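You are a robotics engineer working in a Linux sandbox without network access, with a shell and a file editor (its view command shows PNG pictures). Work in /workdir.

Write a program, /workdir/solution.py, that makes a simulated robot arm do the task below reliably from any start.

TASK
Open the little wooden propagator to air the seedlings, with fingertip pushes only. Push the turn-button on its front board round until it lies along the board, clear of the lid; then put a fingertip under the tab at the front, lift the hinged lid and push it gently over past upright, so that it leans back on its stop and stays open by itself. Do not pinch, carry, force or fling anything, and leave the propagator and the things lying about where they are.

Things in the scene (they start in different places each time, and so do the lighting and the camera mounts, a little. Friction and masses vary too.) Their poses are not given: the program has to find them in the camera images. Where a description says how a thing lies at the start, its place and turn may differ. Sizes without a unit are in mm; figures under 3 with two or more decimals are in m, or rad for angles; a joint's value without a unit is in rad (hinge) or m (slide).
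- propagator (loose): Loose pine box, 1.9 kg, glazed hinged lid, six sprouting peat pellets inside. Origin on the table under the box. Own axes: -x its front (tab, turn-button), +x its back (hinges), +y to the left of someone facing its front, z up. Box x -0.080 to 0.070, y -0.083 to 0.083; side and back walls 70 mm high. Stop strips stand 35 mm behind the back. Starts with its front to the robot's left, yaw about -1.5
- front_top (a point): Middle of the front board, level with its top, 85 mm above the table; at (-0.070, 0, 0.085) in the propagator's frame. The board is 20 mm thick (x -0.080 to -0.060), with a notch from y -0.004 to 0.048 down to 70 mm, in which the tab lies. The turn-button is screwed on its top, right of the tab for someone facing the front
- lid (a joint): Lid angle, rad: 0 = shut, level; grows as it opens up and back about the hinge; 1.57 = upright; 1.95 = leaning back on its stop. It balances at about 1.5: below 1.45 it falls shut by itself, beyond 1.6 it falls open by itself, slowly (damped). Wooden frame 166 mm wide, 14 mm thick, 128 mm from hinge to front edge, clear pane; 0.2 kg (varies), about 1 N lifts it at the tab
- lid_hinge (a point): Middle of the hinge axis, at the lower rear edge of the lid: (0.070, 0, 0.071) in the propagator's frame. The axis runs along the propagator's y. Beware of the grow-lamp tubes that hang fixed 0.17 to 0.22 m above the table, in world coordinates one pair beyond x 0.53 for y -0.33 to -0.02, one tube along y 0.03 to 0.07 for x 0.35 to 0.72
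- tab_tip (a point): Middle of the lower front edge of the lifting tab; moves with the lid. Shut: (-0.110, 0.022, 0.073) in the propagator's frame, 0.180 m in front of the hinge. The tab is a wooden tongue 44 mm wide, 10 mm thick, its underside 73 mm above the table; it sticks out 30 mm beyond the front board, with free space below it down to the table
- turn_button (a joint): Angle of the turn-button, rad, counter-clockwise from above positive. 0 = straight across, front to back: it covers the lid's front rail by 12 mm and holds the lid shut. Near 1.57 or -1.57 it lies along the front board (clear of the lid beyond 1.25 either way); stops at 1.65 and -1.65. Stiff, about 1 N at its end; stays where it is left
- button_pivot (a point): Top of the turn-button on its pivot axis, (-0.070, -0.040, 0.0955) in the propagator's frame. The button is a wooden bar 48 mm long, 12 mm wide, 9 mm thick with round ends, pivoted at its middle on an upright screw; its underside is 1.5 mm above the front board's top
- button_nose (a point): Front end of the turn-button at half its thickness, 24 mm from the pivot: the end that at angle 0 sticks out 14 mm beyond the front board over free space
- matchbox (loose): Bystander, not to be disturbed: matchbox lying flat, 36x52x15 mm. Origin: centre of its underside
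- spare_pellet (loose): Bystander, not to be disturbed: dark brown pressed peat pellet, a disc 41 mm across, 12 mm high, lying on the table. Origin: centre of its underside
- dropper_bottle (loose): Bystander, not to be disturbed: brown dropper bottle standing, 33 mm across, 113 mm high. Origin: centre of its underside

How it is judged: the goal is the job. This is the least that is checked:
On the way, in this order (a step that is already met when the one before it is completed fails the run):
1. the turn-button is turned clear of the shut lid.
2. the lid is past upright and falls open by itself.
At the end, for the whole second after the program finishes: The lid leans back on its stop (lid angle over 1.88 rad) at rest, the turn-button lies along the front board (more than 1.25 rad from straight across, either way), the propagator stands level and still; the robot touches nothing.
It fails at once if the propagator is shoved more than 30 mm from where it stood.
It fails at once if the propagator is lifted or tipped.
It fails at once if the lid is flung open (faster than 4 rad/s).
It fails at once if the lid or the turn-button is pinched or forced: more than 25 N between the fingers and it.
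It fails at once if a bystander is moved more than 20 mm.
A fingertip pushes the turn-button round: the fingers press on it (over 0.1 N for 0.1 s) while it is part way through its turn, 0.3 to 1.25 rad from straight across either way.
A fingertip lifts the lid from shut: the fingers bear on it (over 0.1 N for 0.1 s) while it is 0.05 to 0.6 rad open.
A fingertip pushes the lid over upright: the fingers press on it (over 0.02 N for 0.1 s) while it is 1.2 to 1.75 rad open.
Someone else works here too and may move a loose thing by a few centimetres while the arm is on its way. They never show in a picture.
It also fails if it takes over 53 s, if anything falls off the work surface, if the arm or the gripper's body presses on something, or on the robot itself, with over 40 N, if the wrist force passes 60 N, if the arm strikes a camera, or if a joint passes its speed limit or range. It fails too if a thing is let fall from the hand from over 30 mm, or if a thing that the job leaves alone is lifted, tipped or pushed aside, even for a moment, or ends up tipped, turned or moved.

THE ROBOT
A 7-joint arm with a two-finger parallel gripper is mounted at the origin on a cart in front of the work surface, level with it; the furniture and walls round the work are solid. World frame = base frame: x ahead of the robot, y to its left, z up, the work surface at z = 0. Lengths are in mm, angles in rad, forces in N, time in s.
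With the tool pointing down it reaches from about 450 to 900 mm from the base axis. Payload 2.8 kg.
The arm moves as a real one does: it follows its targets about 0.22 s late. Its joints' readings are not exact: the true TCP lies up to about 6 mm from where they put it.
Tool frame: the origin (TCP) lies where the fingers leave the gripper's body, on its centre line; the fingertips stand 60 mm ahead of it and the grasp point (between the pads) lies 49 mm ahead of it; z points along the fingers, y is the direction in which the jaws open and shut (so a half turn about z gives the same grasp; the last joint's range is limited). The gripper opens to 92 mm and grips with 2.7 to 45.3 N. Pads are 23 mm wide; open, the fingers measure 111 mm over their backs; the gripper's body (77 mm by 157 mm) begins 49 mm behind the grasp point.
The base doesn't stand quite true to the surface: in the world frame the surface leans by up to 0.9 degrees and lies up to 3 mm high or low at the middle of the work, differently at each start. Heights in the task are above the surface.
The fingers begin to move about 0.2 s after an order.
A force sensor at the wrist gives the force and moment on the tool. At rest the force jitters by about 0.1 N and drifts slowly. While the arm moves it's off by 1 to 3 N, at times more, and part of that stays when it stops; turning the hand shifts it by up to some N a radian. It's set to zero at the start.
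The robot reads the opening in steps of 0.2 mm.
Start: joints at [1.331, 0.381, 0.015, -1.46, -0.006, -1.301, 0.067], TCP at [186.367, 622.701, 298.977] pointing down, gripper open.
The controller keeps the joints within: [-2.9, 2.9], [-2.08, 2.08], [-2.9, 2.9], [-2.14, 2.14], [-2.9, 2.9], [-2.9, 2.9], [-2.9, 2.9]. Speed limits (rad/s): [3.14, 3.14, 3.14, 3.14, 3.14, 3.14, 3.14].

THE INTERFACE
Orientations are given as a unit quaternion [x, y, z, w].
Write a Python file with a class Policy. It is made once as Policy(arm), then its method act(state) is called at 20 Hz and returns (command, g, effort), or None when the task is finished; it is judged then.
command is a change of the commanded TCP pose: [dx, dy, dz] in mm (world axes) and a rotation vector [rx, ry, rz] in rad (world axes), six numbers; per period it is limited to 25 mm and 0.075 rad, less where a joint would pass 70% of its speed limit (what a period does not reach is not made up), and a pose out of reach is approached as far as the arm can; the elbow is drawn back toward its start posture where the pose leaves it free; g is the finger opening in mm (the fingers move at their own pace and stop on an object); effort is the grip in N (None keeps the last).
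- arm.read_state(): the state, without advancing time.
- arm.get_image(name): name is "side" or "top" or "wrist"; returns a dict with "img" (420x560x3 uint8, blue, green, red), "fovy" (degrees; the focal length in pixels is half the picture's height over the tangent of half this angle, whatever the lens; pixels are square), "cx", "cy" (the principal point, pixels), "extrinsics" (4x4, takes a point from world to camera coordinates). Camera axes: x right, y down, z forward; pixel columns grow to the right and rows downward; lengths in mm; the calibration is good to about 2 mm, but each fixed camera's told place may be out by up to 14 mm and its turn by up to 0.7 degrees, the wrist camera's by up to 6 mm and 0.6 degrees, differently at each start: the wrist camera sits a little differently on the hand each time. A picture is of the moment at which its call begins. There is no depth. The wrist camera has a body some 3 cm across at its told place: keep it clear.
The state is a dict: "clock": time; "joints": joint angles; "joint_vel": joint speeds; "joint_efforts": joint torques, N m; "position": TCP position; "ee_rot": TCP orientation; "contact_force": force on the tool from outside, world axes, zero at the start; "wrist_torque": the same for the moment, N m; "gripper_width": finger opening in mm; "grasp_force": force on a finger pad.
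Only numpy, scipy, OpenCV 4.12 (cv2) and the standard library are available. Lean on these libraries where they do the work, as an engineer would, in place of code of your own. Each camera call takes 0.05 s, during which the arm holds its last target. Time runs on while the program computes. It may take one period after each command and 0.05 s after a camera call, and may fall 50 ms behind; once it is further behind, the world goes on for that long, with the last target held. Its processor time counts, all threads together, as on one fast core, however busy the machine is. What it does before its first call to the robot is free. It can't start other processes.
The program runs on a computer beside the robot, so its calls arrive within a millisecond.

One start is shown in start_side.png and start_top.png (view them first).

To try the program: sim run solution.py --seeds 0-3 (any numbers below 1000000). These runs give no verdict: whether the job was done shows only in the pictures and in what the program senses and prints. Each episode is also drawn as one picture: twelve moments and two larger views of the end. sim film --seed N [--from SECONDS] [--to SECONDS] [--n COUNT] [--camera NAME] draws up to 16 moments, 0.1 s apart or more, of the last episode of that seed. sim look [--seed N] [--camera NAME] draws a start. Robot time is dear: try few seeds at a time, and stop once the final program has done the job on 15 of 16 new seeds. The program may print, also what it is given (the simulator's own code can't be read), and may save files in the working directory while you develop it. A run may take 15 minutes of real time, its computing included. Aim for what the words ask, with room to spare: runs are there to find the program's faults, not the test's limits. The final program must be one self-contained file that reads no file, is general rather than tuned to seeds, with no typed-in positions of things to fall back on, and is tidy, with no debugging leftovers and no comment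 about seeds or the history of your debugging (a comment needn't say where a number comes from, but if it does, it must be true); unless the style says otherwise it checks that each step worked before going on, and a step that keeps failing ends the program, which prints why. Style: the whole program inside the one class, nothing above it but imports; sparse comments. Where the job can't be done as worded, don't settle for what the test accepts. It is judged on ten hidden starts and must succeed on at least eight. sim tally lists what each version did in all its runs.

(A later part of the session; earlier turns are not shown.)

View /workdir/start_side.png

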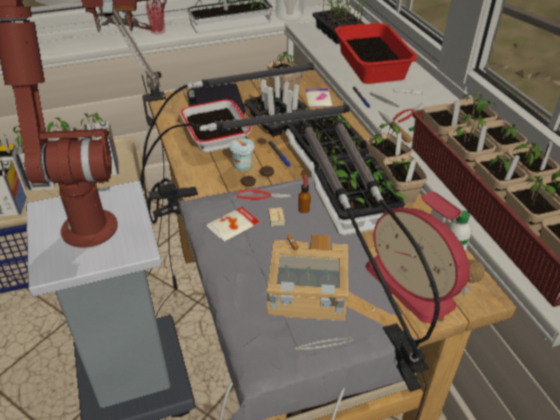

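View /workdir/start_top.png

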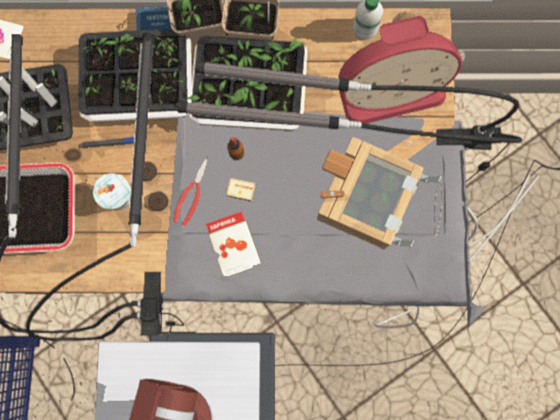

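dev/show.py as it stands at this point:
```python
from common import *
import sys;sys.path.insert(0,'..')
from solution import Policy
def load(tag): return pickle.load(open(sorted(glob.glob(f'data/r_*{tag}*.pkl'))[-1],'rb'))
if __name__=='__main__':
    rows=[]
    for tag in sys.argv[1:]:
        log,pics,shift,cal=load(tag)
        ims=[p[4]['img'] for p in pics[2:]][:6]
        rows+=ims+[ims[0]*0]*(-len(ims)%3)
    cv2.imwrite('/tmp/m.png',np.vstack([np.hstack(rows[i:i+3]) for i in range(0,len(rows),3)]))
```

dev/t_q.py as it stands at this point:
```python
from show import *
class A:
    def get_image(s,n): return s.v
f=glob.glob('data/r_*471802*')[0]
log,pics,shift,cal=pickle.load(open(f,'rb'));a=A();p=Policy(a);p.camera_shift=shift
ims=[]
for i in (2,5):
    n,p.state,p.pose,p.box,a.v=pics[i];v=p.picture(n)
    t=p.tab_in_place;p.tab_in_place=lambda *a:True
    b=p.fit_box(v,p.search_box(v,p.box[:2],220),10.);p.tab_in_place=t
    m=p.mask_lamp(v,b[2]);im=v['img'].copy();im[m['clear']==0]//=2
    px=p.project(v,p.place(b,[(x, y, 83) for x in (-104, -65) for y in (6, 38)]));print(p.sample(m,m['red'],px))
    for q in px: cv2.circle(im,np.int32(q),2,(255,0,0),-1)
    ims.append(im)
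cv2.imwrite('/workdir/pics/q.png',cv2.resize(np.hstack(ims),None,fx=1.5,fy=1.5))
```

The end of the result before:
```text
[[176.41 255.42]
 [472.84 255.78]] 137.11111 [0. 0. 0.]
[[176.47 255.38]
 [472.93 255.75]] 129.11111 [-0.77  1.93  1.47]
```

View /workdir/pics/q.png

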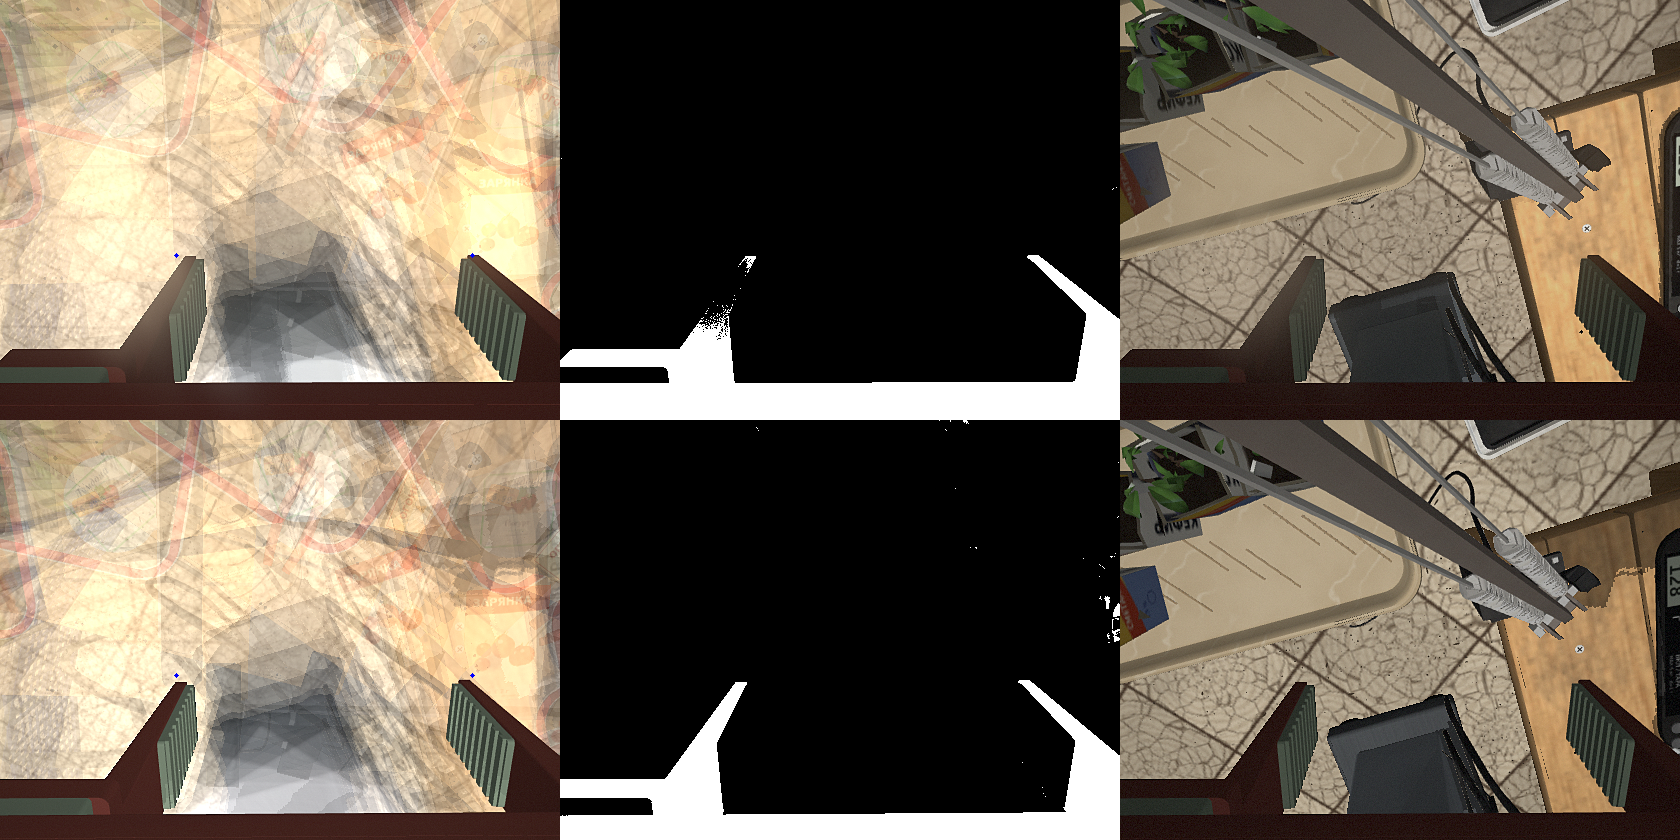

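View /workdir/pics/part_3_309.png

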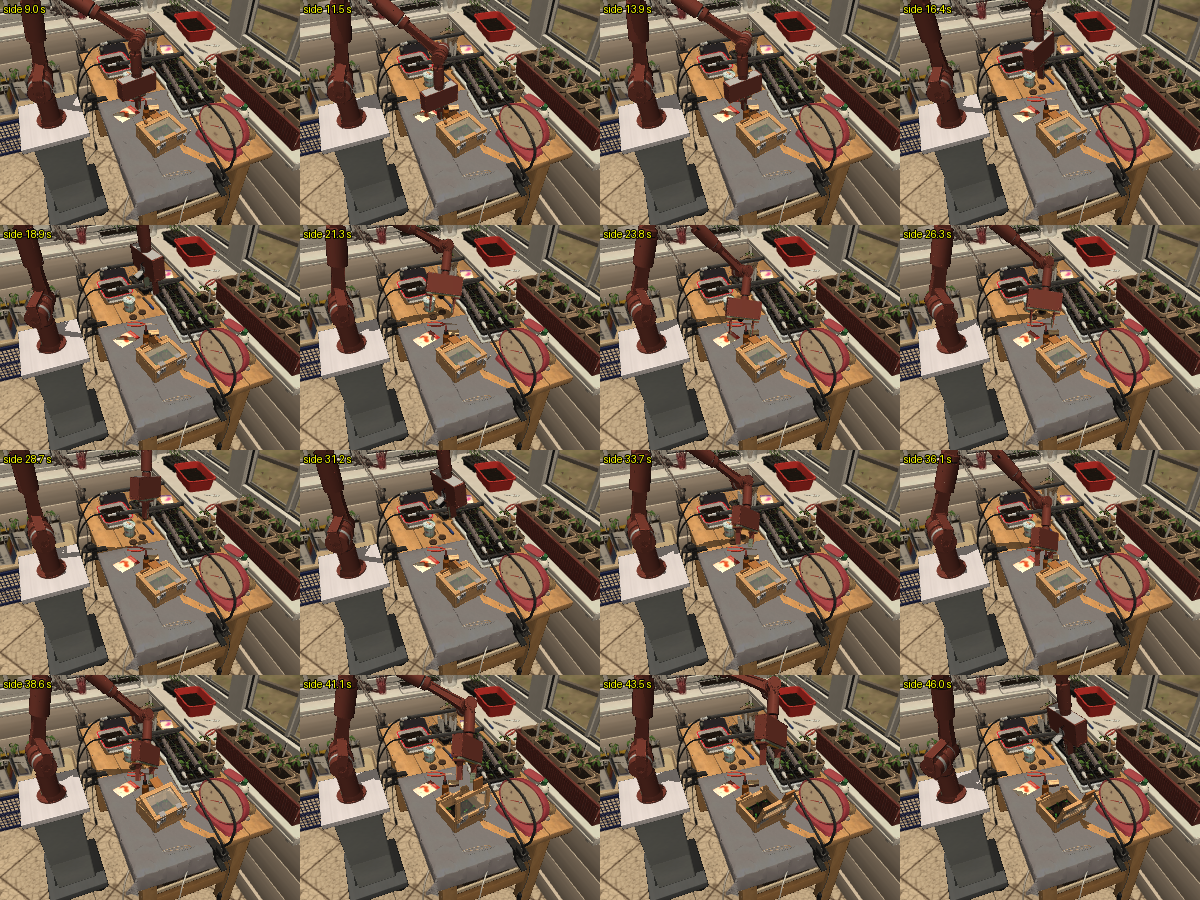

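```bash
cd /workdir; python3 dev/mk.py; sim run dev/dbg.py --seeds 309 | grep -v drawn
```

```bash
cd /workdir/dev; cat > t_q.py <<'E'
from show import *
ims=[]
for f in sorted(glob.glob('data/r_*')):
    log,pics,shift,cal=pickle.load(open(f,'rb'))
    if cal is None: continue
    im=np.uint8(np.clip(cal[1],0,255));cv2.putText(im,f[-10:-4],(5,30),0,1,(0,0,255),2);ims.append(cv2.resize(im,None,fx=.7,fy=.7,interpolation=cv2.INTER_AREA))
ims+=[ims[0]*0]*(-len(ims)%4)
cv2.imwrite('/workdir/pics/q.png',np.vstack([np.hstack(ims[i:i+4]) for i in range(0,len(ims),4)]))
b=load('890583')[3][1];print(b[260:420:12,100:220:10,1].round());print(b[400,60:300:12].round())
E
python3 t_q.py
```

View /workdir/pics/q.png

```text
seed 309: ran (47.54 s, 0.84 s of it while the program computed)
  peaks (forces smoothed over 0.04 s; joint_speed as a share of its limit): {'wrist_N': 8.28, 'joint_speed': 0.54}
  printed:
    5.4 shift [-0.73 -2.05 -0.68]
    6.0 fit [ 436.33 -328.92    1.26    0.01    0.     -1.35] [-1.17  1.08  1.26  0.01  0.   -0.01]
    6.0 button -0.27
    6.0 bottle None
    6.0 btn [[0. 0. 0.]] [20.18] 20.0
    9.2 fit [ 438.21 -329.14    0.49   -0.     -0.     -1.34] [ 1.89 -0.21 -0.76 -0.01 -0.    0.  ]
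    9.2 button -0.25
    10.5 move 20 4 True maxF 1.4 q [-0.18  0.2  -0.35 -2.07  0.09 -0.88  0.77] err 3.1
    12.7 move 18 6 True maxF 3.0 q [-0.17  0.25 -0.33 -2.02  0.1  -0.89  0.79] err 1.4
    14.7 fit [ 438.33 -328.99    0.32   -0.     -0.     -1.34] [ 0.11  0.15 -0.18 -0.   -0.    0.  ]
    14.7 button -1.48
    18.0 fit [ 436.24 -329.66    2.34    0.      0.     -1.35] [ 0.41  1.83  2.34  0.    0.   -0.01]
    18.0 button -1.41
    18.0 bottle None
    18.0 lift (1, array([[-110.  ,   22.  ,   73.  ,    0.  ,    1.  ,    0.  ,   -0.48,   -0.48,   -0.39]])) [18.17] 18.0
    21.6 move 220 12 True maxF 6.3 q [ 0.04  0.25  0.03 -2.03 -0.56 -1.34  2.07] err 11.5
    22.2 fit [ 438.27 -328.22   -2.01    0.01    0.     -1.35] [ 0.03  1.5  -3.42  0.02  0.   -0.01]
    22.2 bottle None
    25.1 move 30 4 False maxF 8.2 q [ 0.16  0.42 -0.21 -2.1  -0.57 -1.08  2.09] err 2.5
    30.5 fit [ 436.46 -329.16    2.19    0.      0.     -1.35] [ 0.69  1.57  2.19  0.    0.   -0.01]
    30.5 button -1.43
    30.5 bottle None
    30.5 lift (1, array([[-110.  ,   22.  ,   73.  ,    0.  ,    1.  ,    0.  ,   -0.48,   -0.6 ,    0.39]])) [18.31] 19.0
    33.8 fit [ 437.67 -328.49   -1.98    0.01    0.     -1.35] [-0.81 -0.77  0.19 -0.    0.    0.  ]
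    33.8 bottle None
    36.4 move 30 4 True maxF 1.2 q [ 0.16  0.43 -0.24 -2.11 -0.7  -1.07  1.38] err 2.8
    42.2 move 58 6.5 True maxF 1.8 q [-0.14  0.37 -0.33 -1.74 -0.72 -1.17  0.84] err 1.9
    45.6 lid 1.9400000000000004
    46.2 lid 1.9400000000000004
    Done: the lid leans on its stop.
    tag 1799222957474
1 run
```

```text
[[163. 172. 159. 170. 155. 161. 154. 153. 150.  63.  67. 117.]
 [155. 153. 155. 153. 157. 157. 154. 154.  74.  77.  72. 123.]
 [164. 168. 161. 161. 135. 147. 143.  76.  72.  80.  79. 139.]
 [158. 159. 157. 162. 140. 153.  73.  70.  76.  74.  60. 121.]
 [160. 157. 156. 151. 152.  70.  66.  61.  73.  83.  57. 114.]
 [151. 153. 148. 166.  57.  65.  60.  81.  80.  63.  83. 103.]
 [148. 160. 155. 151.  58.  55.  54.  66.  75.  54.  45. 121.]
 [145. 139. 153.  50.  50.  49.  43.  36.  71.  59. 141. 107.]
 [ 37.  40.  41.  42.  42.  36.  39.  35.  72.  77. 111. 125.]
 [ 51.  37.  35.  34.  32.  32.  33.  31.  47. 157. 141. 131.]
 [ 44.  29.  32.  25.  27.  27.  29.  26.  65. 161. 138. 170.]
 [ 20.  22.  21.  24.  23.  25.  26.  27.  25.  24.  25.  29.]
 [ 20.  22.  20.  22.  18.  21.  28.  28.  27.  29.  28.  30.]
 [ 18.  16.  22.  20.  20.  22.  22.  25.  20.  21.  20.  19.]]
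[[16. 18. 38.]
 [13. 19. 36.]
 [17. 19. 38.]
 [13. 17. 37.]
 [17. 20. 38.]
 [16. 22. 39.]
 [19. 22. 40.]
 [22. 23. 40.]
 [20. 24. 41.]
 [21. 24. 42.]
 [20. 24. 40.]
 [22. 25. 42.]
 [22. 24. 41.]
 [23. 27. 43.]
 [25. 27. 42.]
 [23. 27. 42.]
 [22. 25. 41.]
 [24. 25. 41.]
 [21. 23. 40.]
 [18. 20. 39.]]
```

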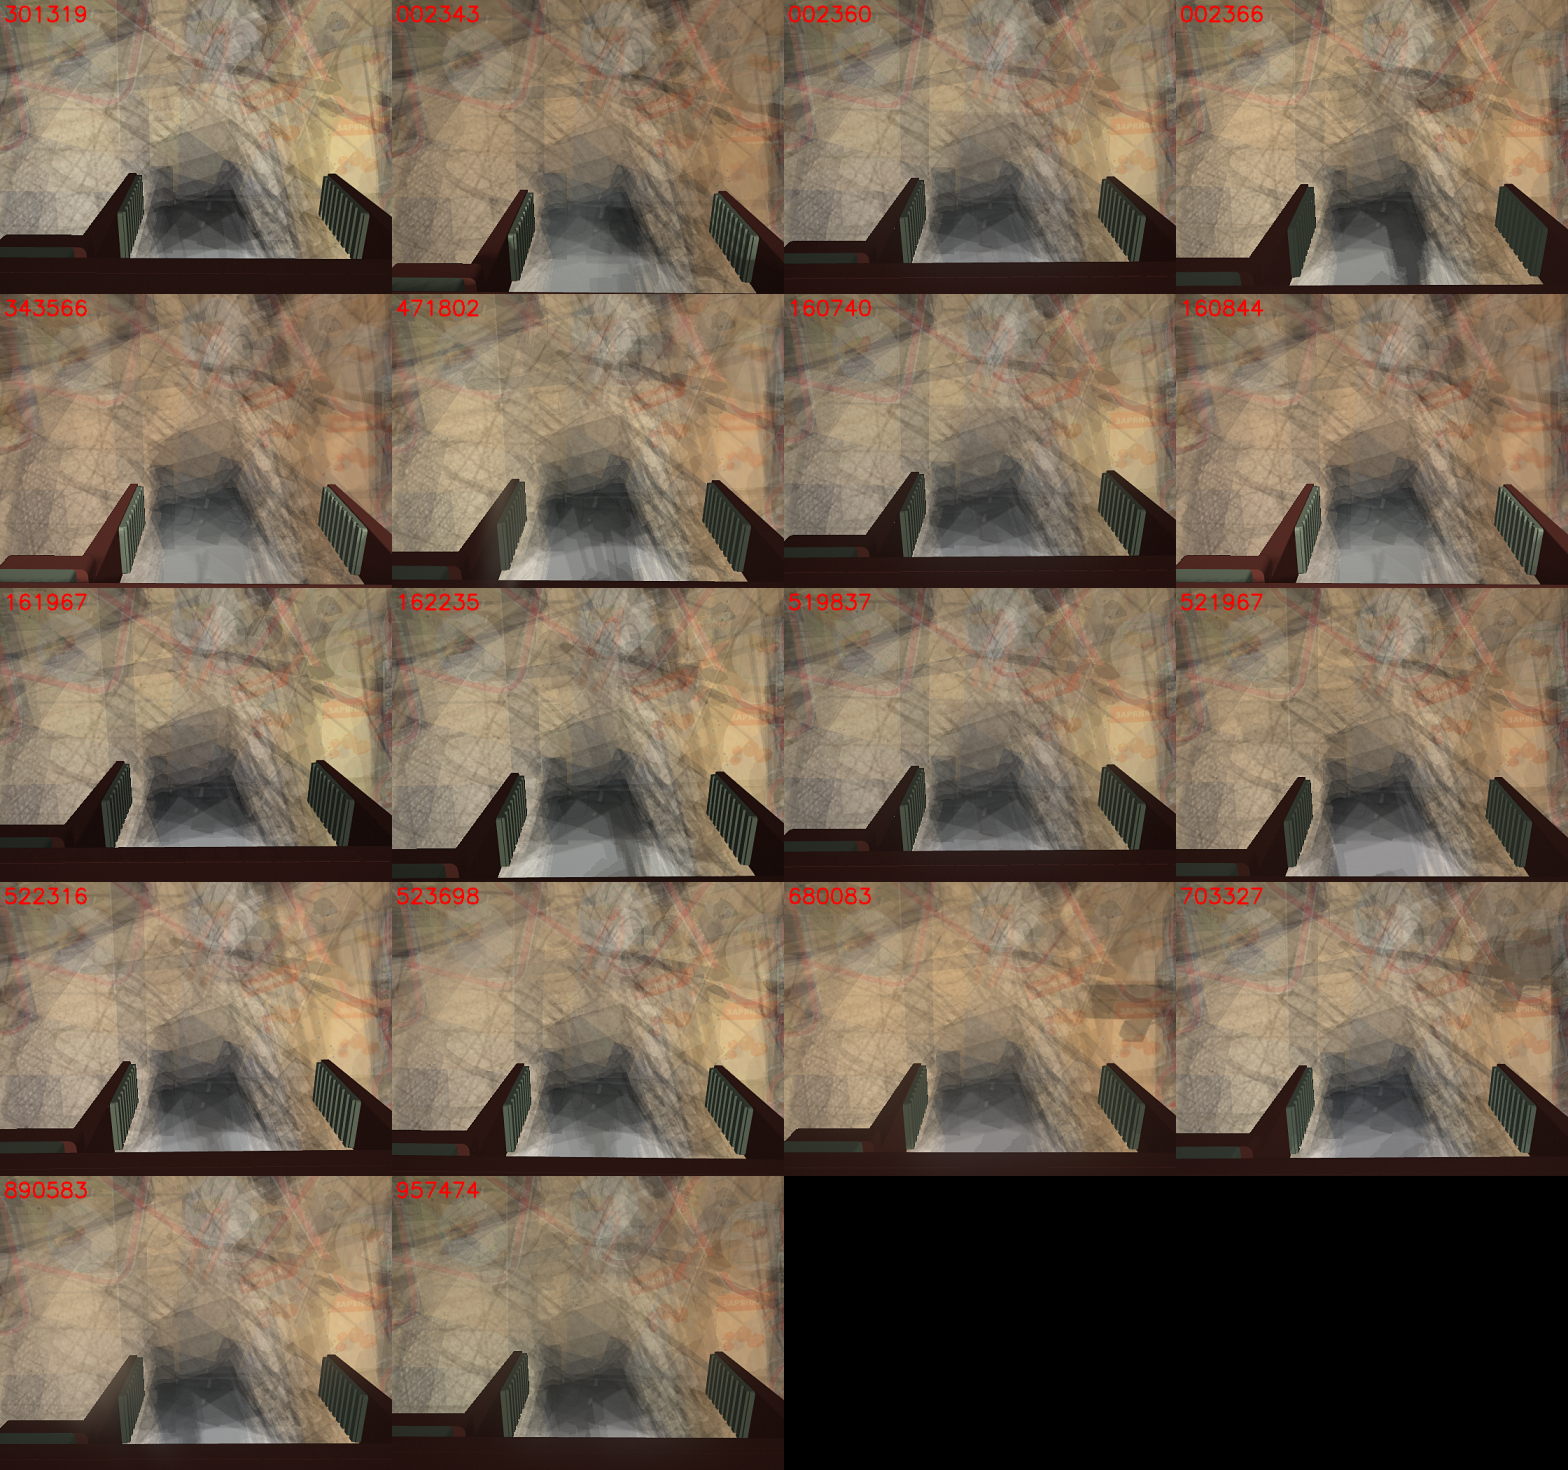

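```bash
cd /workdir/dev; cat > t_q.py <<'E'
from show import *
log,pics,shift,cal=load('957474')
p=Policy(None);box=np.array([438.27,-328.22,-2.01,0.01,0,-1.35])
for st,pose in log:
    if 23.3<st['clock']<25.3:
        p.state=st;R=p.turn(box).inv()
        print('%.2f'%st['clock'],R.apply(p.fingertip()-box[:3]).round(1),R.apply(pose[:3]-box[:3]).round(1),'F',R.apply(st['contact_force']).round(1),'T',R.apply(st['wrist_torque']).round(2),st['gripper_width'],st['grasp_force'],np.round(st['joints'],2))
E
python3 t_q.py; python3 show.py 957474; cd ..; sim film --seed 309 --from 23.6 --to 25.2 --n 6 --camera wrist
```

View /tmp/m.png

```text
23.33 [-155.5   -6.4   93.3] [-152.8  -10.2   87.9] F [ 0.   5.7 -1.3] T [0.33 0.23 0.01] 91.63199999999999 0.0 [ 0.11  0.35 -0.1  -2.07 -0.57 -1.19  2.1 ]
23.38 [-155.1   -6.9   92.4] [-152.   -10.9   86.6] F [ 0.1  5.7 -1.6] T [0.3  0.21 0.  ] 91.63199999999999 0.0 [ 0.11  0.35 -0.1  -2.07 -0.57 -1.19  2.1 ]
23.43 [-154.6   -7.4   91.4] [-151.2  -11.7   85.1] F [ 0.   5.8 -1.5] T [ 0.31  0.23 -0.01] 91.63199999999999 0.0 [ 0.11  0.36 -0.1  -2.07 -0.57 -1.19  2.1 ]
23.48 [-154.    -8.    90.4] [-150.4  -12.6   83.7] F [ 0.3  5.8 -1.4] T [ 0.31  0.24 -0.  ] 91.63199999999999 0.0 [ 0.11  0.36 -0.11 -2.07 -0.57 -1.18  2.1 ]
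23.53 [-153.4   -8.6   89.3] [-149.5  -13.5   82.1] F [ 0.1  5.7 -1.2] T [ 0.31  0.22 -0.02] 91.63199999999999 0.0 [ 0.11  0.36 -0.11 -2.07 -0.57 -1.18  2.1 ]
23.58 [-152.7   -9.4   88. ] [-148.6  -14.4   80.5] F [ 0.1  5.6 -1.2] T [ 0.31  0.23 -0.01] 91.63199999999999 0.0 [ 0.11  0.36 -0.11 -2.08 -0.57 -1.18  2.1 ]
23.63 [-151.9  -10.1   86.8] [-147.7  -15.3   78.8] F [-0.   5.6 -1.3] T [ 0.32  0.22 -0.01] 91.63199999999999 0.0 [ 0.12  0.36 -0.12 -2.08 -0.57 -1.17  2.1 ]
23.68 [-151.2  -10.9   85.4] [-146.7  -16.3   77.1] F [-0.1  5.5 -1.2] T [ 0.3   0.22 -0.01] 91.63199999999999 0.0 [ 0.12  0.37 -0.12 -2.08 -0.57 -1.17  2.1 ]
23.73 [-150.3  -11.8   83.9] [-145.7  -17.3   75.4] F [ 0.3  6.1 -1.3] T [0.31 0.23 0.  ] 91.63199999999999 0.0 [ 0.12  0.37 -0.12 -2.08 -0.57 -1.16  2.1 ]
23.78 [-149.5  -12.6   82.4] [-144.8  -18.3   73.7] F [ 0.1  5.9 -1.6] T [ 0.31  0.23 -0.01] 91.63199999999999 0.0 [ 0.12  0.37 -0.13 -2.08 -0.57 -1.16  2.1 ]
23.83 [-148.6  -13.5   80.8] [-143.8  -19.3   71.9] F [-0.2  5.9 -1.3] T [ 0.31  0.2  -0.  ] 91.63199999999999 0.0 [ 0.12  0.37 -0.13 -2.08 -0.57 -1.15  2.1 ]
23.88 [-147.7  -14.5   79.2] [-142.8  -20.3   70.2] F [ 0.1  6.2 -1.1] T [ 0.31  0.24 -0.01] 91.63199999999999 0.0 [ 0.12  0.38 -0.13 -2.09 -0.57 -1.15  2.1 ]
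23.93 [-146.8  -15.4   77.5] [-141.8  -21.2   68.5] F [-0.2  5.9 -1.3] T [ 0.33  0.23 -0.02] 91.63199999999999 0.0 [ 0.12  0.38 -0.14 -2.09 -0.57 -1.14  2.1 ]
23.98 [-145.8  -16.4   75.8] [-140.9  -22.2   66.8] F [-0.2  5.8 -1.3] T [ 0.31  0.23 -0.01] 91.63199999999999 0.0 [ 0.12  0.38 -0.14 -2.09 -0.57 -1.14  2.1 ]
24.03 [-144.8  -17.4   74.1] [-139.9  -23.2   65.1] F [ 0.   6.  -1.3] T [ 0.32  0.22 -0.01] 91.63199999999999 0.0 [ 0.13  0.38 -0.15 -2.09 -0.57 -1.13  2.1 ]
24.08 [-143.9  -18.3   72.4] [-139.   -24.1   63.5] F [-0.1  6.  -1.1] T [ 0.33  0.24 -0.  ] 91.63199999999999 0.0 [ 0.13  0.39 -0.15 -2.09 -0.57 -1.13  2.1 ]
24.13 [-142.9  -19.3   70.7] [-138.2  -25.    62. ] F [-0.2  5.6 -1.2] T [0.31 0.23 0.01] 91.63199999999999 0.0 [ 0.13  0.39 -0.16 -2.09 -0.57 -1.12  2.1 ]
24.18 [-142.   -20.3   69. ] [-137.3  -25.8   60.5] F [ 0.1  5.7 -1.3] T [0.3  0.21 0.01] 91.63199999999999 0.0 [ 0.13  0.39 -0.16 -2.1  -0.57 -1.11  2.1 ]
24.23 [-141.   -21.2   67.3] [-136.5  -26.6   59.1] F [ 0.1  5.9 -1.5] T [0.31 0.24 0.01] 91.63199999999999 0.0 [ 0.13  0.4  -0.16 -2.1  -0.57 -1.11  2.1 ]
24.28 [-140.1  -22.2   65.7] [-135.8  -27.4   57.7] F [ 0.2  5.7 -1.7] T [0.32 0.23 0.01] 91.63199999999999 0.0 [ 0.13  0.4  -0.17 -2.1  -0.57 -1.1   2.1 ]
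24.33 [-139.2  -23.1   64.1] [-135.1  -28.1   56.5] F [-0.   5.9 -1.6] T [0.33 0.22 0.  ] 91.63199999999999 0.0 [ 0.13  0.4  -0.17 -2.1  -0.58 -1.1   2.1 ]
24.38 [-138.4  -23.9   62.6] [-134.4  -28.7   55.4] F [ 0.4  5.8 -1.5] T [0.32 0.22 0.  ] 91.63199999999999 0.0 [ 0.14  0.41 -0.18 -2.1  -0.58 -1.09  2.1 ]
24.43 [-137.5  -24.8   61.1] [-133.9  -29.3   54.4] F [ 0.4  5.9 -1.3] T [0.32 0.23 0.  ] 91.63199999999999 0.0 [ 0.14  0.41 -0.18 -2.1  -0.58 -1.09  2.1 ]
24.48 [-136.8  -25.6   59.7] [-133.4  -29.8   53.5] F [-0.   5.9 -1.5] T [ 0.31  0.22 -0.01] 91.63199999999999 0.0 [ 0.14  0.41 -0.19 -2.11 -0.58 -1.08  2.1 ]
24.53 [-136.   -26.3   58.4] [-133.   -30.2   52.8] F [ 0.1  5.5 -1.2] T [ 0.32  0.22 -0.  ] 91.63199999999999 0.0 [ 0.14  0.41 -0.19 -2.11 -0.58 -1.08  2.1 ]
24.58 [-135.2  -27.    57.4] [-133.9  -29.3   54.4] F [-0.4  5.4  2.9] T [ 0.15  0.01 -0.02] 91.63199999999999 0.0 [ 0.14  0.42 -0.19 -2.11 -0.58 -1.07  2.1 ]
24.63 [-133.8  -27.    57.3] [-135.1  -28.1   56.5] F [-0.   6.3  6.7] T [ 0.09 -0.25  0.01] 91.63199999999999 0.0 [ 0.14  0.42 -0.2  -2.11 -0.58 -1.07  2.1 ]
24.68 [-132.2  -26.9   57.3] [-136.5  -26.6   59.1] F [0.2 6.4 5.9] T [ 0.13 -0.24  0.02] 91.63199999999999 0.0 [ 0.15  0.42 -0.2  -2.11 -0.58 -1.07  2.1 ]
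24.73 [-131.9  -27.1   57.3] [-138.2  -25.    62. ] F [0.  6.2 6.6] T [ 0.1  -0.25  0.01] 91.63199999999999 0.0 [ 0.15  0.42 -0.2  -2.11 -0.58 -1.07  2.1 ]
24.78 [-132.3  -27.2   57.3] [-138.2  -25.    62. ] F [0.3 6.2 6.4] T [ 0.12 -0.24  0.02] 91.63199999999999 0.0 [ 0.15  0.42 -0.2  -2.11 -0.58 -1.07  2.09]
24.83 [-133.6  -27.5   57.4] [-138.2  -25.    62. ] F [0.3 6.4 5.7] T [ 0.14 -0.24  0.04] 91.63199999999999 0.0 [ 0.15  0.42 -0.21 -2.11 -0.58 -1.07  2.09]
24.88 [-135.   -27.5   57.5] [-138.2  -25.    62. ] F [0.1 6.  0.9] T [ 0.26  0.09 -0.  ] 91.63199999999999 0.0 [ 0.15  0.42 -0.21 -2.11 -0.57 -1.07  2.09]
24.93 [-136.3  -27.5   57.8] [-138.2  -25.    62. ] F [ 0.   5.7 -1.7] T [ 0.33  0.24 -0.02] 91.63199999999999 0.0 [ 0.16  0.42 -0.21 -2.11 -0.57 -1.08  2.09]
24.98 [-137.2  -27.3   58.4] [-138.2  -25.    62. ] F [ 0.4  5.5 -1.7] T [0.3  0.25 0.  ] 91.63199999999999 0.0 [ 0.16  0.42 -0.21 -2.1  -0.57 -1.08  2.09]
25.03 [-137.6  -26.6   59.1] [-138.2  -25.    62. ] F [ 0.4  5.6 -1.4] T [0.32 0.22 0.01] 91.63199999999999 0.0 [ 0.16  0.42 -0.21 -2.1  -0.57 -1.08  2.09]
25.08 [-137.8  -26.1   59.8] [-138.3  -24.8   62.2] F [ 0.5  5.8 -1.5] T [0.31 0.24 0.01] 91.63199999999999 0.0 [ 0.16  0.42 -0.21 -2.1  -0.57 -1.08  2.09]
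25.13 [-138.   -25.6   60.4] [-138.6  -24.5   62.8] F [ 0.4  5.8 -1.8] T [0.31 0.23 0.01] 91.63199999999999 0.0 [ 0.16  0.42 -0.21 -2.1  -0.57 -1.08  2.09]
25.18 [-138.1  -25.3   60.8] [-139.2  -23.9   63.8] F [ 0.4  6.1 -1.7] T [0.33 0.24 0.01] 91.63199999999999 0.0 [ 0.16  0.42 -0.21 -2.1  -0.56 -1.08  2.09]
25.23 [-138.1  -25.    61.3] [-139.9  -23.2   65.1] F [ 0.4  6.1 -1.6] T [ 0.3   0.21 -0.01] 91.63199999999999 0.0 [ 0.16  0.42 -0.21 -2.1  -0.56 -1.08  2.09]
25.28 [-138.3  -24.7   61.8] [-140.9  -22.2   66.8] F [ 0.3  5.9 -2. ] T [ 0.31  0.23 -0.02] 91.63199999999999 0.0 [ 0.16  0.41 -0.21 -2.1  -0.56 -1.08  2.09]
picture: /workdir/pics/part_4_309.png
```

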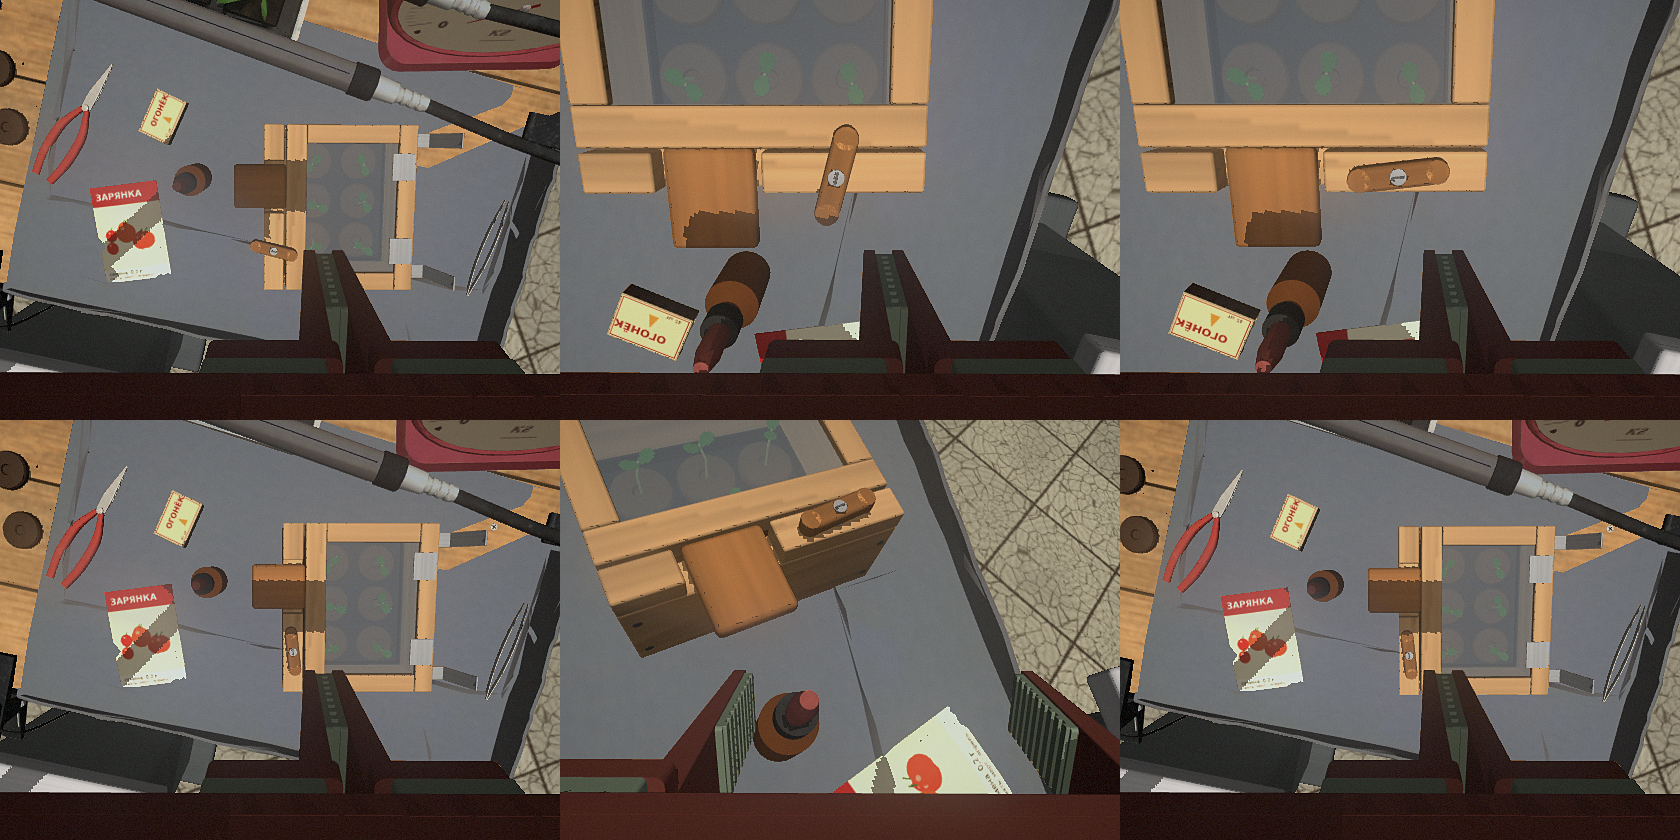

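```bash
cd /workdir/dev; sim tally | tail -4; cat > t_b.py <<'E'
from show import *
class A:
    def get_image(s,n): return s.v
V=[]
for f in sorted(glob.glob('data/r_*')):
    log,pics,shift,cal=pickle.load(open(f,'rb'))
    if len(pics)<6 or f[-10:-4] in('343566','519837'): continue
    a=A();p=Policy(a);p.camera_shift=shift
    for i in range(2,min(len(pics),7)):
        n,p.state,p.pose,p.box,a.v=pics[i];v=p.picture(n);high=p.pose[2]>330
        b=p.fit_box(v,p.search_box(v,p.box[:2],220) if high else p.box,10. if high else 2.5)
        if b is None: b=p.box
        V.append((f[-10:-4],i,p.state,p.pose,shift,a.v,b,p.find_bottle(v,b)))
pickle.dump(V,open('views.pkl','wb'))
ims=[]
for t,i,st,pose,sh,v,b,bo in V:
    print(t,i,None if bo is None else p.turn(b).inv().apply(np.r_[bo,0]-b[:3])[:2].round())
    if i==2:
        im=v['img'][:,:380].copy();cv2.putText(im,t,(5,30),0,1,(0,0,255),2);ims.append(im[:360])
ims+=[ims[0]*0]*(-len(ims)%5)
cv2.imwrite('/workdir/pics/q.png',np.vstack([np.hstack(ims[i:i+5]) for i in range(0,len(ims),5)]))
E
python3 t_b.py | paste - - - - -; ls looks | head -5; ls looks | wc -l; cat t_real.py | head -30; cat t_top.py | head -30
```

View /workdir/pics/q.png

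```text
version 10, solution.py: 10 runs, on seeds 300-309; peak wrist force 8 N, highest fall 0 mm, largest shift of a thing to be left alone 5 mm
version 11, dev/dbg.py: 1 runs, on seeds 305; peak wrist force 1 N, highest fall 0 mm, largest shift of a thing to be left alone 0 mm
version 12, dev/dbg.py: 1 runs, on seeds 309; peak wrist force 8 N, highest fall 0 mm, largest shift of a thing to be left alone 5 mm
The program as it stands hasn't run.
301319 2 [-284.  159.]	301319 3 None	301319 4 None	301319 5 [-285.  159.]	002343 2 [-290.   83.]
002343 3 None	002343 4 None	002343 5 [-289.   83.]	002343 6 None	002366 2 None
002366 3 None	002366 4 None	002366 5 None	002366 6 None	471802 2 [-254.  -59.]
471802 3 None	471802 4 None	471802 5 [-252.  -56.]	160740 2 None	160740 3 None
160740 4 None	160740 5 [-208.  168.]	160740 6 None	160844 2 [-155.   56.]	160844 3 [-145.   52.]
160844 4 [-147.   52.]	160844 5 [-155.   56.]	160844 6 [-159.   55.]	161967 2 [-152.  -68.]	161967 3 None
161967 4 None	161967 5 [-151.  -68.]	161967 6 None	162235 2 [-295.  -32.]	162235 3 None
162235 4 None	162235 5 [-296.  -32.]	162235 6 None	521967 2 [-234.  161.]	521967 3 None
521967 4 None	521967 5 [-233.  160.]	521967 6 None	522316 2 None	522316 3 None
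522316 4 None	522316 5 None	522316 6 None	523698 2 None	523698 3 None
523698 4 None	523698 5 [-216.  160.]	523698 6 None	680083 2 [-152.   14.]	680083 3 [-152.   15.]
680083 4 [-151.   13.]	680083 5 [-152.   14.]	680083 6 None	703327 2 [-207.  141.]	703327 3 None
703327 4 None	703327 5 [-208.  141.]	703327 6 None	957474 2 None	957474 3 None
957474 4 None	957474 5 None	957474 6 None		
1.png
10.png
100.png
101.png
102.png
126
from common import *
import sys,time;sys.path.insert(0,'..')
from solution import Policy
from multiprocessing import Pool
rows=np.load("data/dist.npy");rows[:,[1,4]]+=11;rows[:,[2,5]]-=18;shift=float(sys.argv[1])
def one(r):
    rng=np.random.default_rng(int(r[0])+int(sys.argv[2]) if len(sys.argv)>2 else int(r[0]));p=Policy(None)
    p.box=np.array([r[1],r[2],0,0,0,r[3]]);p.bottle=r[4:6].copy() if r[6]<-100 else None
    a=rng.uniform(0,6.28);p.box[:2]+=shift*np.array([np.cos(a),np.sin(a)])
    rel=None if p.bottle is None else p.turn(p.box).inv().apply(np.r_[p.bottle,0]-p.box[:3])[:2].round()
    p.button=rng.uniform(-.5,.5);s=f'{r[0]:.0f} {p.box[[0,1,5]]} {rel}';m=99
    try:
        a=p.plan_button();P=p.button_paths(a);m=p.room(P,0)[0];s+=f' btn {a[0]} {m:.0f} {p.wrist(P[0])[1].min():.0f}'
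    except RuntimeError as e: s+=' BTN FAIL';m=0
    p.button=1.5;t=time.time()
    try:
        f,h=p.plan_lift();P=p.to_world(p.lift_poses(h,f));m=min(m,p.room(P,f)[0]);s+=f' lift {f} {h[0]} {p.room(P,f)[0]:.0f} {p.wrist(P[0])[1].min():.0f} t{time.time()-t:.2f}'
    except RuntimeError as e: s+=' LIFT FAIL';m=0
    return m,s
res=Pool(4).map(one,rows)
for m,s in res:
    if m<9 or len(sys.argv)>3: print(s)
print('fail',sum(m<=0 for m,s in res),'tight',sum(0<m<9 for m,s in res),'of',len(res),'open',sum('lift 0' not in s for m,s in res))
from common import *
import sys,time;sys.path.insert(0,'..')
from solution import Policy
d=pickle.load(open(glob.glob('data/p0_*')[0],'rb'))
class A:
    def get_image(s,n): return dict(d['top'],img=s.img)
a=A();p=Policy(a);out=[];B=[]
for i in [1,2,3,4,5,6]+list(range(9,29)):
    a.img=cv2.imread(f'../pics/look_{i}.png');t=time.time();v=p.picture('top');b=p.search_box(v,np.array([450.,-200]),400);print(i,b,time.time()-t);B.append(b)
    im=a.img.copy()
    for e in p.TOP_EDGES:
        q=p.project(v,p.place(b,[(*e[0],85),(*e[1],85)])).round().astype(int);cv2.line(im,tuple(q[0]),tuple(q[1]),(255,0,0))
    out.append(im[110:300,220:460])
cv2.imwrite('/tmp/m.png',np.vstack([np.hstack(out[i:i+6]) for i in range(0,24,6)]));print(np.min(B,0),np.max(B,0))
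```

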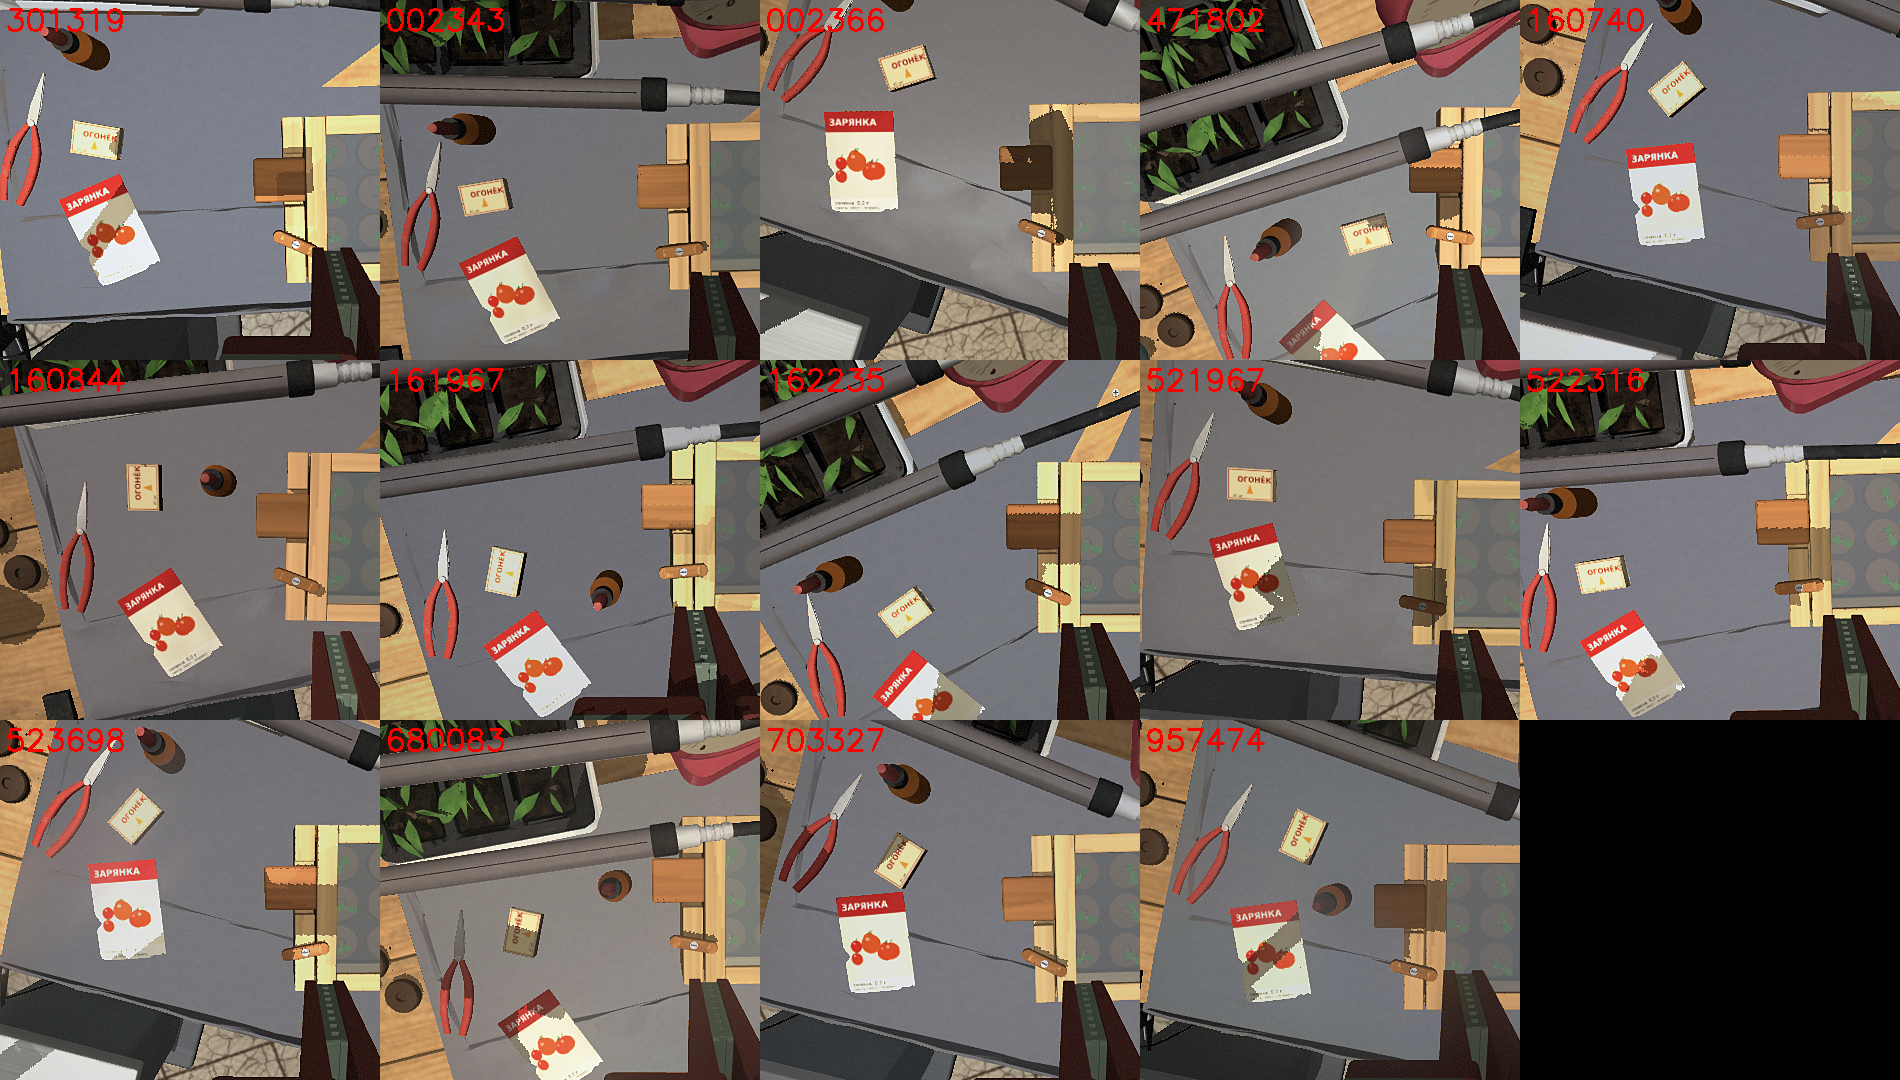

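```bash
cd /workdir/dev; cat > t_b2.py <<'E'
from show import *
class A:
    def get_image(s,n): return s.v
V=pickle.load(open('views.pkl','rb'))
def fb(self,view,box,dump=False):
        blue, green, red = cv2.split(view["bgr"] / np.median(view["bgr"]))
        chroma = red - blue
        amber = (chroma > 0.12) & (np.abs(green - blue - 0.42 * chroma) < 0.2 * chroma)
        black = (np.abs(chroma) < 0.1) & (green < 0.75)
        bulb = (chroma > 0.12) & (green - blue < 0.25 * chroma)
        x, y = np.meshgrid(np.arange(-300, -60, 2.5), np.arange(-180, 220, 2.5))
        feet = self.place(box, np.c_[x.ravel(), y.ravel(), np.zeros(x.size)])
        toward = self.eye(view) - feet
        bearing = np.arctan2(toward[:, 1], toward[:, 0]) + np.linspace(-1.5, 1.5, 7)[:, None]
        score = 1.0;R=[]
        for colour, radius, z in ((amber, 14.5, 55), (black, 9, 80), (bulb, 3, 112)):
            ring = np.dstack([radius * np.cos(bearing), radius * np.sin(bearing), z + 0 * bearing])
            px=self.project(view, feet + ring);R.append(px)
            values = self.sample(view, np.float32(colour), px)
            score = score * np.nan_to_num(values).mean(axis=0)
        k=score.argmax();far=np.linalg.norm(feet-feet[k],axis=1)>20
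        s='%.2f (2nd %.2f) %s'%(score[k],score[far].max(),(x.ravel()[k],y.ravel()[k]))
        if score[k]>.1:
          for px in R:
            b,g,r=[np.nanmedian(self.sample(view,c,px[:,k])) for c in (blue,green,red)];s+=' | g%.2f c%.2f h%.2f'%(g,r-b,(g-b)/(r-b+1e-6))
        return s.replace('np.float64','')
for t,i,st,pose,sh,v,b,bo in V:
    a=A();p=Policy(a);p.camera_shift=sh;p.state=st;p.pose=pose;a.v=v
    print(t,i,bo is not None,fb(p,p.picture('wrist'),b))
E
python3 t_b2.py 2>/dev/null
```

```text
301319 2 True 1.00 (2nd 0.00) ((-285.0), (160.0)) | g0.55 c0.78 h0.42 | g0.49 c0.05 h0.79 | g0.88 c0.98 h0.14
301319 3 False 0.00 (2nd 0.00) ((-300.0), (-180.0))
301319 4 False 0.00 (2nd 0.00) ((-300.0), (-180.0))
301319 5 True 0.96 (2nd 0.00) ((-282.5), (157.5)) | g0.51 c0.72 h0.42 | g0.10 c-0.00 h-29.74 | g0.27 c0.35 h0.08
002343 2 True 0.97 (2nd 0.04) ((-290.0), (82.5)) | g0.35 c0.49 h0.41 | g0.40 c0.07 h0.56 | g0.56 c0.56 h0.15
002343 3 False 0.00 (2nd 0.00) ((-140.0), (127.5))
002343 4 False 0.00 (2nd 0.00) ((-142.5), (125.0))
002343 5 True 1.00 (2nd 0.09) ((-290.0), (82.5)) | g0.38 c0.47 h0.43 | g0.44 c0.04 h0.63 | g0.67 c0.77 h0.12
002343 6 False 0.00 (2nd 0.00) ((-300.0), (-180.0))
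002366 2 False 0.01 (2nd 0.00) ((-182.5), (122.5))
002366 3 False 0.00 (2nd 0.00) ((-300.0), (-180.0))
002366 4 False 0.00 (2nd 0.00) ((-300.0), (-180.0))
002366 5 False 0.00 (2nd 0.00) ((-185.0), (122.5))
002366 6 False 0.00 (2nd 0.00) ((-300.0), (-180.0))
471802 2 True 1.00 (2nd 0.12) ((-252.5), (-57.5)) | g0.57 c0.66 h0.38 | g0.14 c0.01 h-0.14 | g0.29 c0.36 h0.10
471802 3 False 0.01 (2nd 0.01) ((-227.5), (-55.0))
471802 4 False 0.01 (2nd 0.01) ((-212.5), (50.0))
471802 5 True 1.00 (2nd 0.09) ((-250.0), (-55.0)) | g0.49 c0.65 h0.41 | g0.11 c0.00 h3.61 | g0.27 c0.35 h0.07
160740 2 False 0.01 (2nd 0.00) ((-205.0), (157.5))
160740 3 False 0.01 (2nd 0.00) ((-80.0), (-35.0))
160740 4 False 0.00 (2nd 0.00) ((-300.0), (-180.0))
160740 5 True 0.57 (2nd 0.01) ((-207.5), (170.0)) | g0.47 c0.71 h0.46 | g0.11 c-0.01 h1.08 | g0.20 c0.30 h0.08
160740 6 False 0.00 (2nd 0.00) ((-197.5), (-12.5))
160844 2 True 0.87 (2nd 0.07) ((-155.0), (55.0)) | g0.35 c0.43 h0.40 | g0.38 c0.09 h0.61 | g0.65 c0.67 h0.09
160844 3 True 0.41 (2nd 0.00) ((-147.5), (52.5)) | g0.20 c0.30 h0.41 | g0.09 c0.00 h-7642.46 | g0.23 c0.32 h0.07
160844 4 True 0.83 (2nd 0.00) ((-147.5), (52.5)) | g0.23 c0.34 h0.41 | g0.11 c-0.01 h1.61 | g0.23 c0.30 h0.08
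160844 5 True 0.94 (2nd 0.08) ((-155.0), (57.5)) | g0.36 c0.52 h0.44 | g0.31 c-0.01 h1.63 | g0.64 c0.73 h0.11
160844 6 True 1.00 (2nd 0.04) ((-160.0), (55.0)) | g0.45 c0.59 h0.44 | g0.23 c0.03 h0.91 | g0.52 c0.64 h0.08
161967 2 True 0.98 (2nd 0.04) ((-152.5), (-70.0)) | g0.64 c0.90 h0.44 | g0.54 c0.01 h2.49 | g0.95 c1.04 h0.09
161967 3 False 0.00 (2nd 0.00) ((-222.5), (-42.5))
161967 4 False 0.00 (2nd 0.00) ((-222.5), (-40.0))
161967 5 True 0.99 (2nd 0.02) ((-150.0), (-67.5)) | g0.68 c0.95 h0.43 | g0.39 c0.02 h0.26 | g0.35 c0.42 h0.07
161967 6 False 0.08 (2nd 0.03) ((-140.0), (-67.5))
162235 2 True 0.96 (2nd 0.04) ((-297.5), (-32.5)) | g0.55 c0.77 h0.45 | g0.48 c0.03 h0.32 | g0.84 c0.90 h0.10
162235 3 False 0.01 (2nd 0.00) ((-62.5), (-12.5))
162235 4 False 0.01 (2nd 0.00) ((-95.0), (0.0))
162235 5 True 0.98 (2nd 0.04) ((-292.5), (-30.0)) | g0.22 c0.29 h0.38 | g0.07 c0.01 h0.77 | g0.26 c0.34 h0.11
162235 6 False 0.06 (2nd 0.05) ((-165.0), (182.5))
521967 2 True 0.99 (2nd 0.00) ((-232.5), (160.0)) | g0.43 c0.61 h0.43 | g0.17 c0.01 h9.56 | g0.28 c0.34 h0.08
521967 3 False 0.00 (2nd 0.00) ((-300.0), (-180.0))
521967 4 False 0.00 (2nd 0.00) ((-300.0), (-180.0))
521967 5 True 0.99 (2nd 0.01) ((-232.5), (160.0)) | g0.46 c0.68 h0.42 | g0.12 c-0.01 h-1.31 | g0.28 c0.37 h0.11
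521967 6 False 0.00 (2nd 0.00) ((-300.0), (-180.0))
522316 2 False 0.10 (2nd 0.04) ((-300.0), (42.5))
522316 3 False 0.00 (2nd 0.00) ((-300.0), (-180.0))
522316 4 False 0.00 (2nd 0.00) ((-300.0), (-180.0))
522316 5 False 0.12 (2nd 0.03) ((-300.0), (50.0)) | g0.19 c0.27 h0.36 | g0.54 c0.79 h0.40 | g0.21 c0.26 h0.05
522316 6 False 0.00 (2nd 0.00) ((-92.5), (75.0))
523698 2 False 0.98 (2nd 0.00) ((-215.0), (162.5)) | g0.63 c0.52 h0.35 | g0.49 c0.02 h0.59 | g0.81 c0.88 h0.11
523698 3 False 0.00 (2nd 0.00) ((-300.0), (-180.0))
523698 4 False 0.00 (2nd 0.00) ((-300.0), (-180.0))
523698 5 True 1.00 (2nd 0.01) ((-215.0), (160.0)) | g0.60 c0.60 h0.38 | g0.52 c0.03 h0.82 | g0.80 c0.88 h0.10
523698 6 False 0.00 (2nd 0.00) ((-300.0), (-180.0))
680083 2 True 0.97 (2nd 0.05) ((-152.5), (12.5)) | g0.54 c0.56 h0.39 | g0.50 c0.08 h0.65 | g0.46 c0.36 h0.11
680083 3 True 0.99 (2nd 0.01) ((-150.0), (12.5)) | g0.59 c0.64 h0.41 | g0.31 c0.02 h0.40 | g0.39 c0.34 h0.11
680083 4 True 0.99 (2nd 0.01) ((-150.0), (12.5)) | g0.59 c0.66 h0.42 | g0.30 c0.04 h0.40 | g0.36 c0.26 h0.08
680083 5 True 0.99 (2nd 0.12) ((-152.5), (15.0)) | g0.54 c0.56 h0.39 | g0.36 c0.04 h0.61 | g0.47 c0.37 h0.15
680083 6 False 0.15 (2nd 0.02) ((-152.5), (15.0)) | g0.56 c0.62 h0.41 | g0.51 c0.05 h0.42 | g0.81 c0.77 h0.13
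703327 2 True 1.00 (2nd 0.01) ((-205.0), (140.0)) | g0.44 c0.61 h0.44 | g0.09 c0.01 h0.24 | g0.27 c0.36 h0.07
703327 3 False 0.00 (2nd 0.00) ((-300.0), (-180.0))
703327 4 False 0.00 (2nd 0.00) ((-300.0), (-180.0))
703327 5 True 1.00 (2nd 0.00) ((-205.0), (140.0)) | g0.41 c0.57 h0.41 | g0.10 c-0.02 h1.15 | g0.27 c0.32 h0.06
703327 6 False 0.00 (2nd 0.00) ((-300.0), (-180.0))
957474 2 False 1.00 (2nd 0.01) ((-157.5), (25.0)) | g0.67 c0.47 h0.34 | g0.59 c0.05 h0.31 | g0.66 c0.23 h0.12
957474 3 False 0.01 (2nd 0.00) ((-142.5), (32.5))
957474 4 False 0.02 (2nd 0.00) ((-145.0), (32.5))
957474 5 False 0.99 (2nd 0.00) ((-160.0), (25.0)) | g0.58 c0.52 h0.34 | g0.42 c0.02 h0.12 | g0.53 c0.31 h0.09
957474 6 False 1.00 (2nd 0.00) ((-157.5), (22.5)) | g0.53 c0.59 h0.39 | g0.46 c0.05 h0.46 | g0.73 c0.71 h0.10
```

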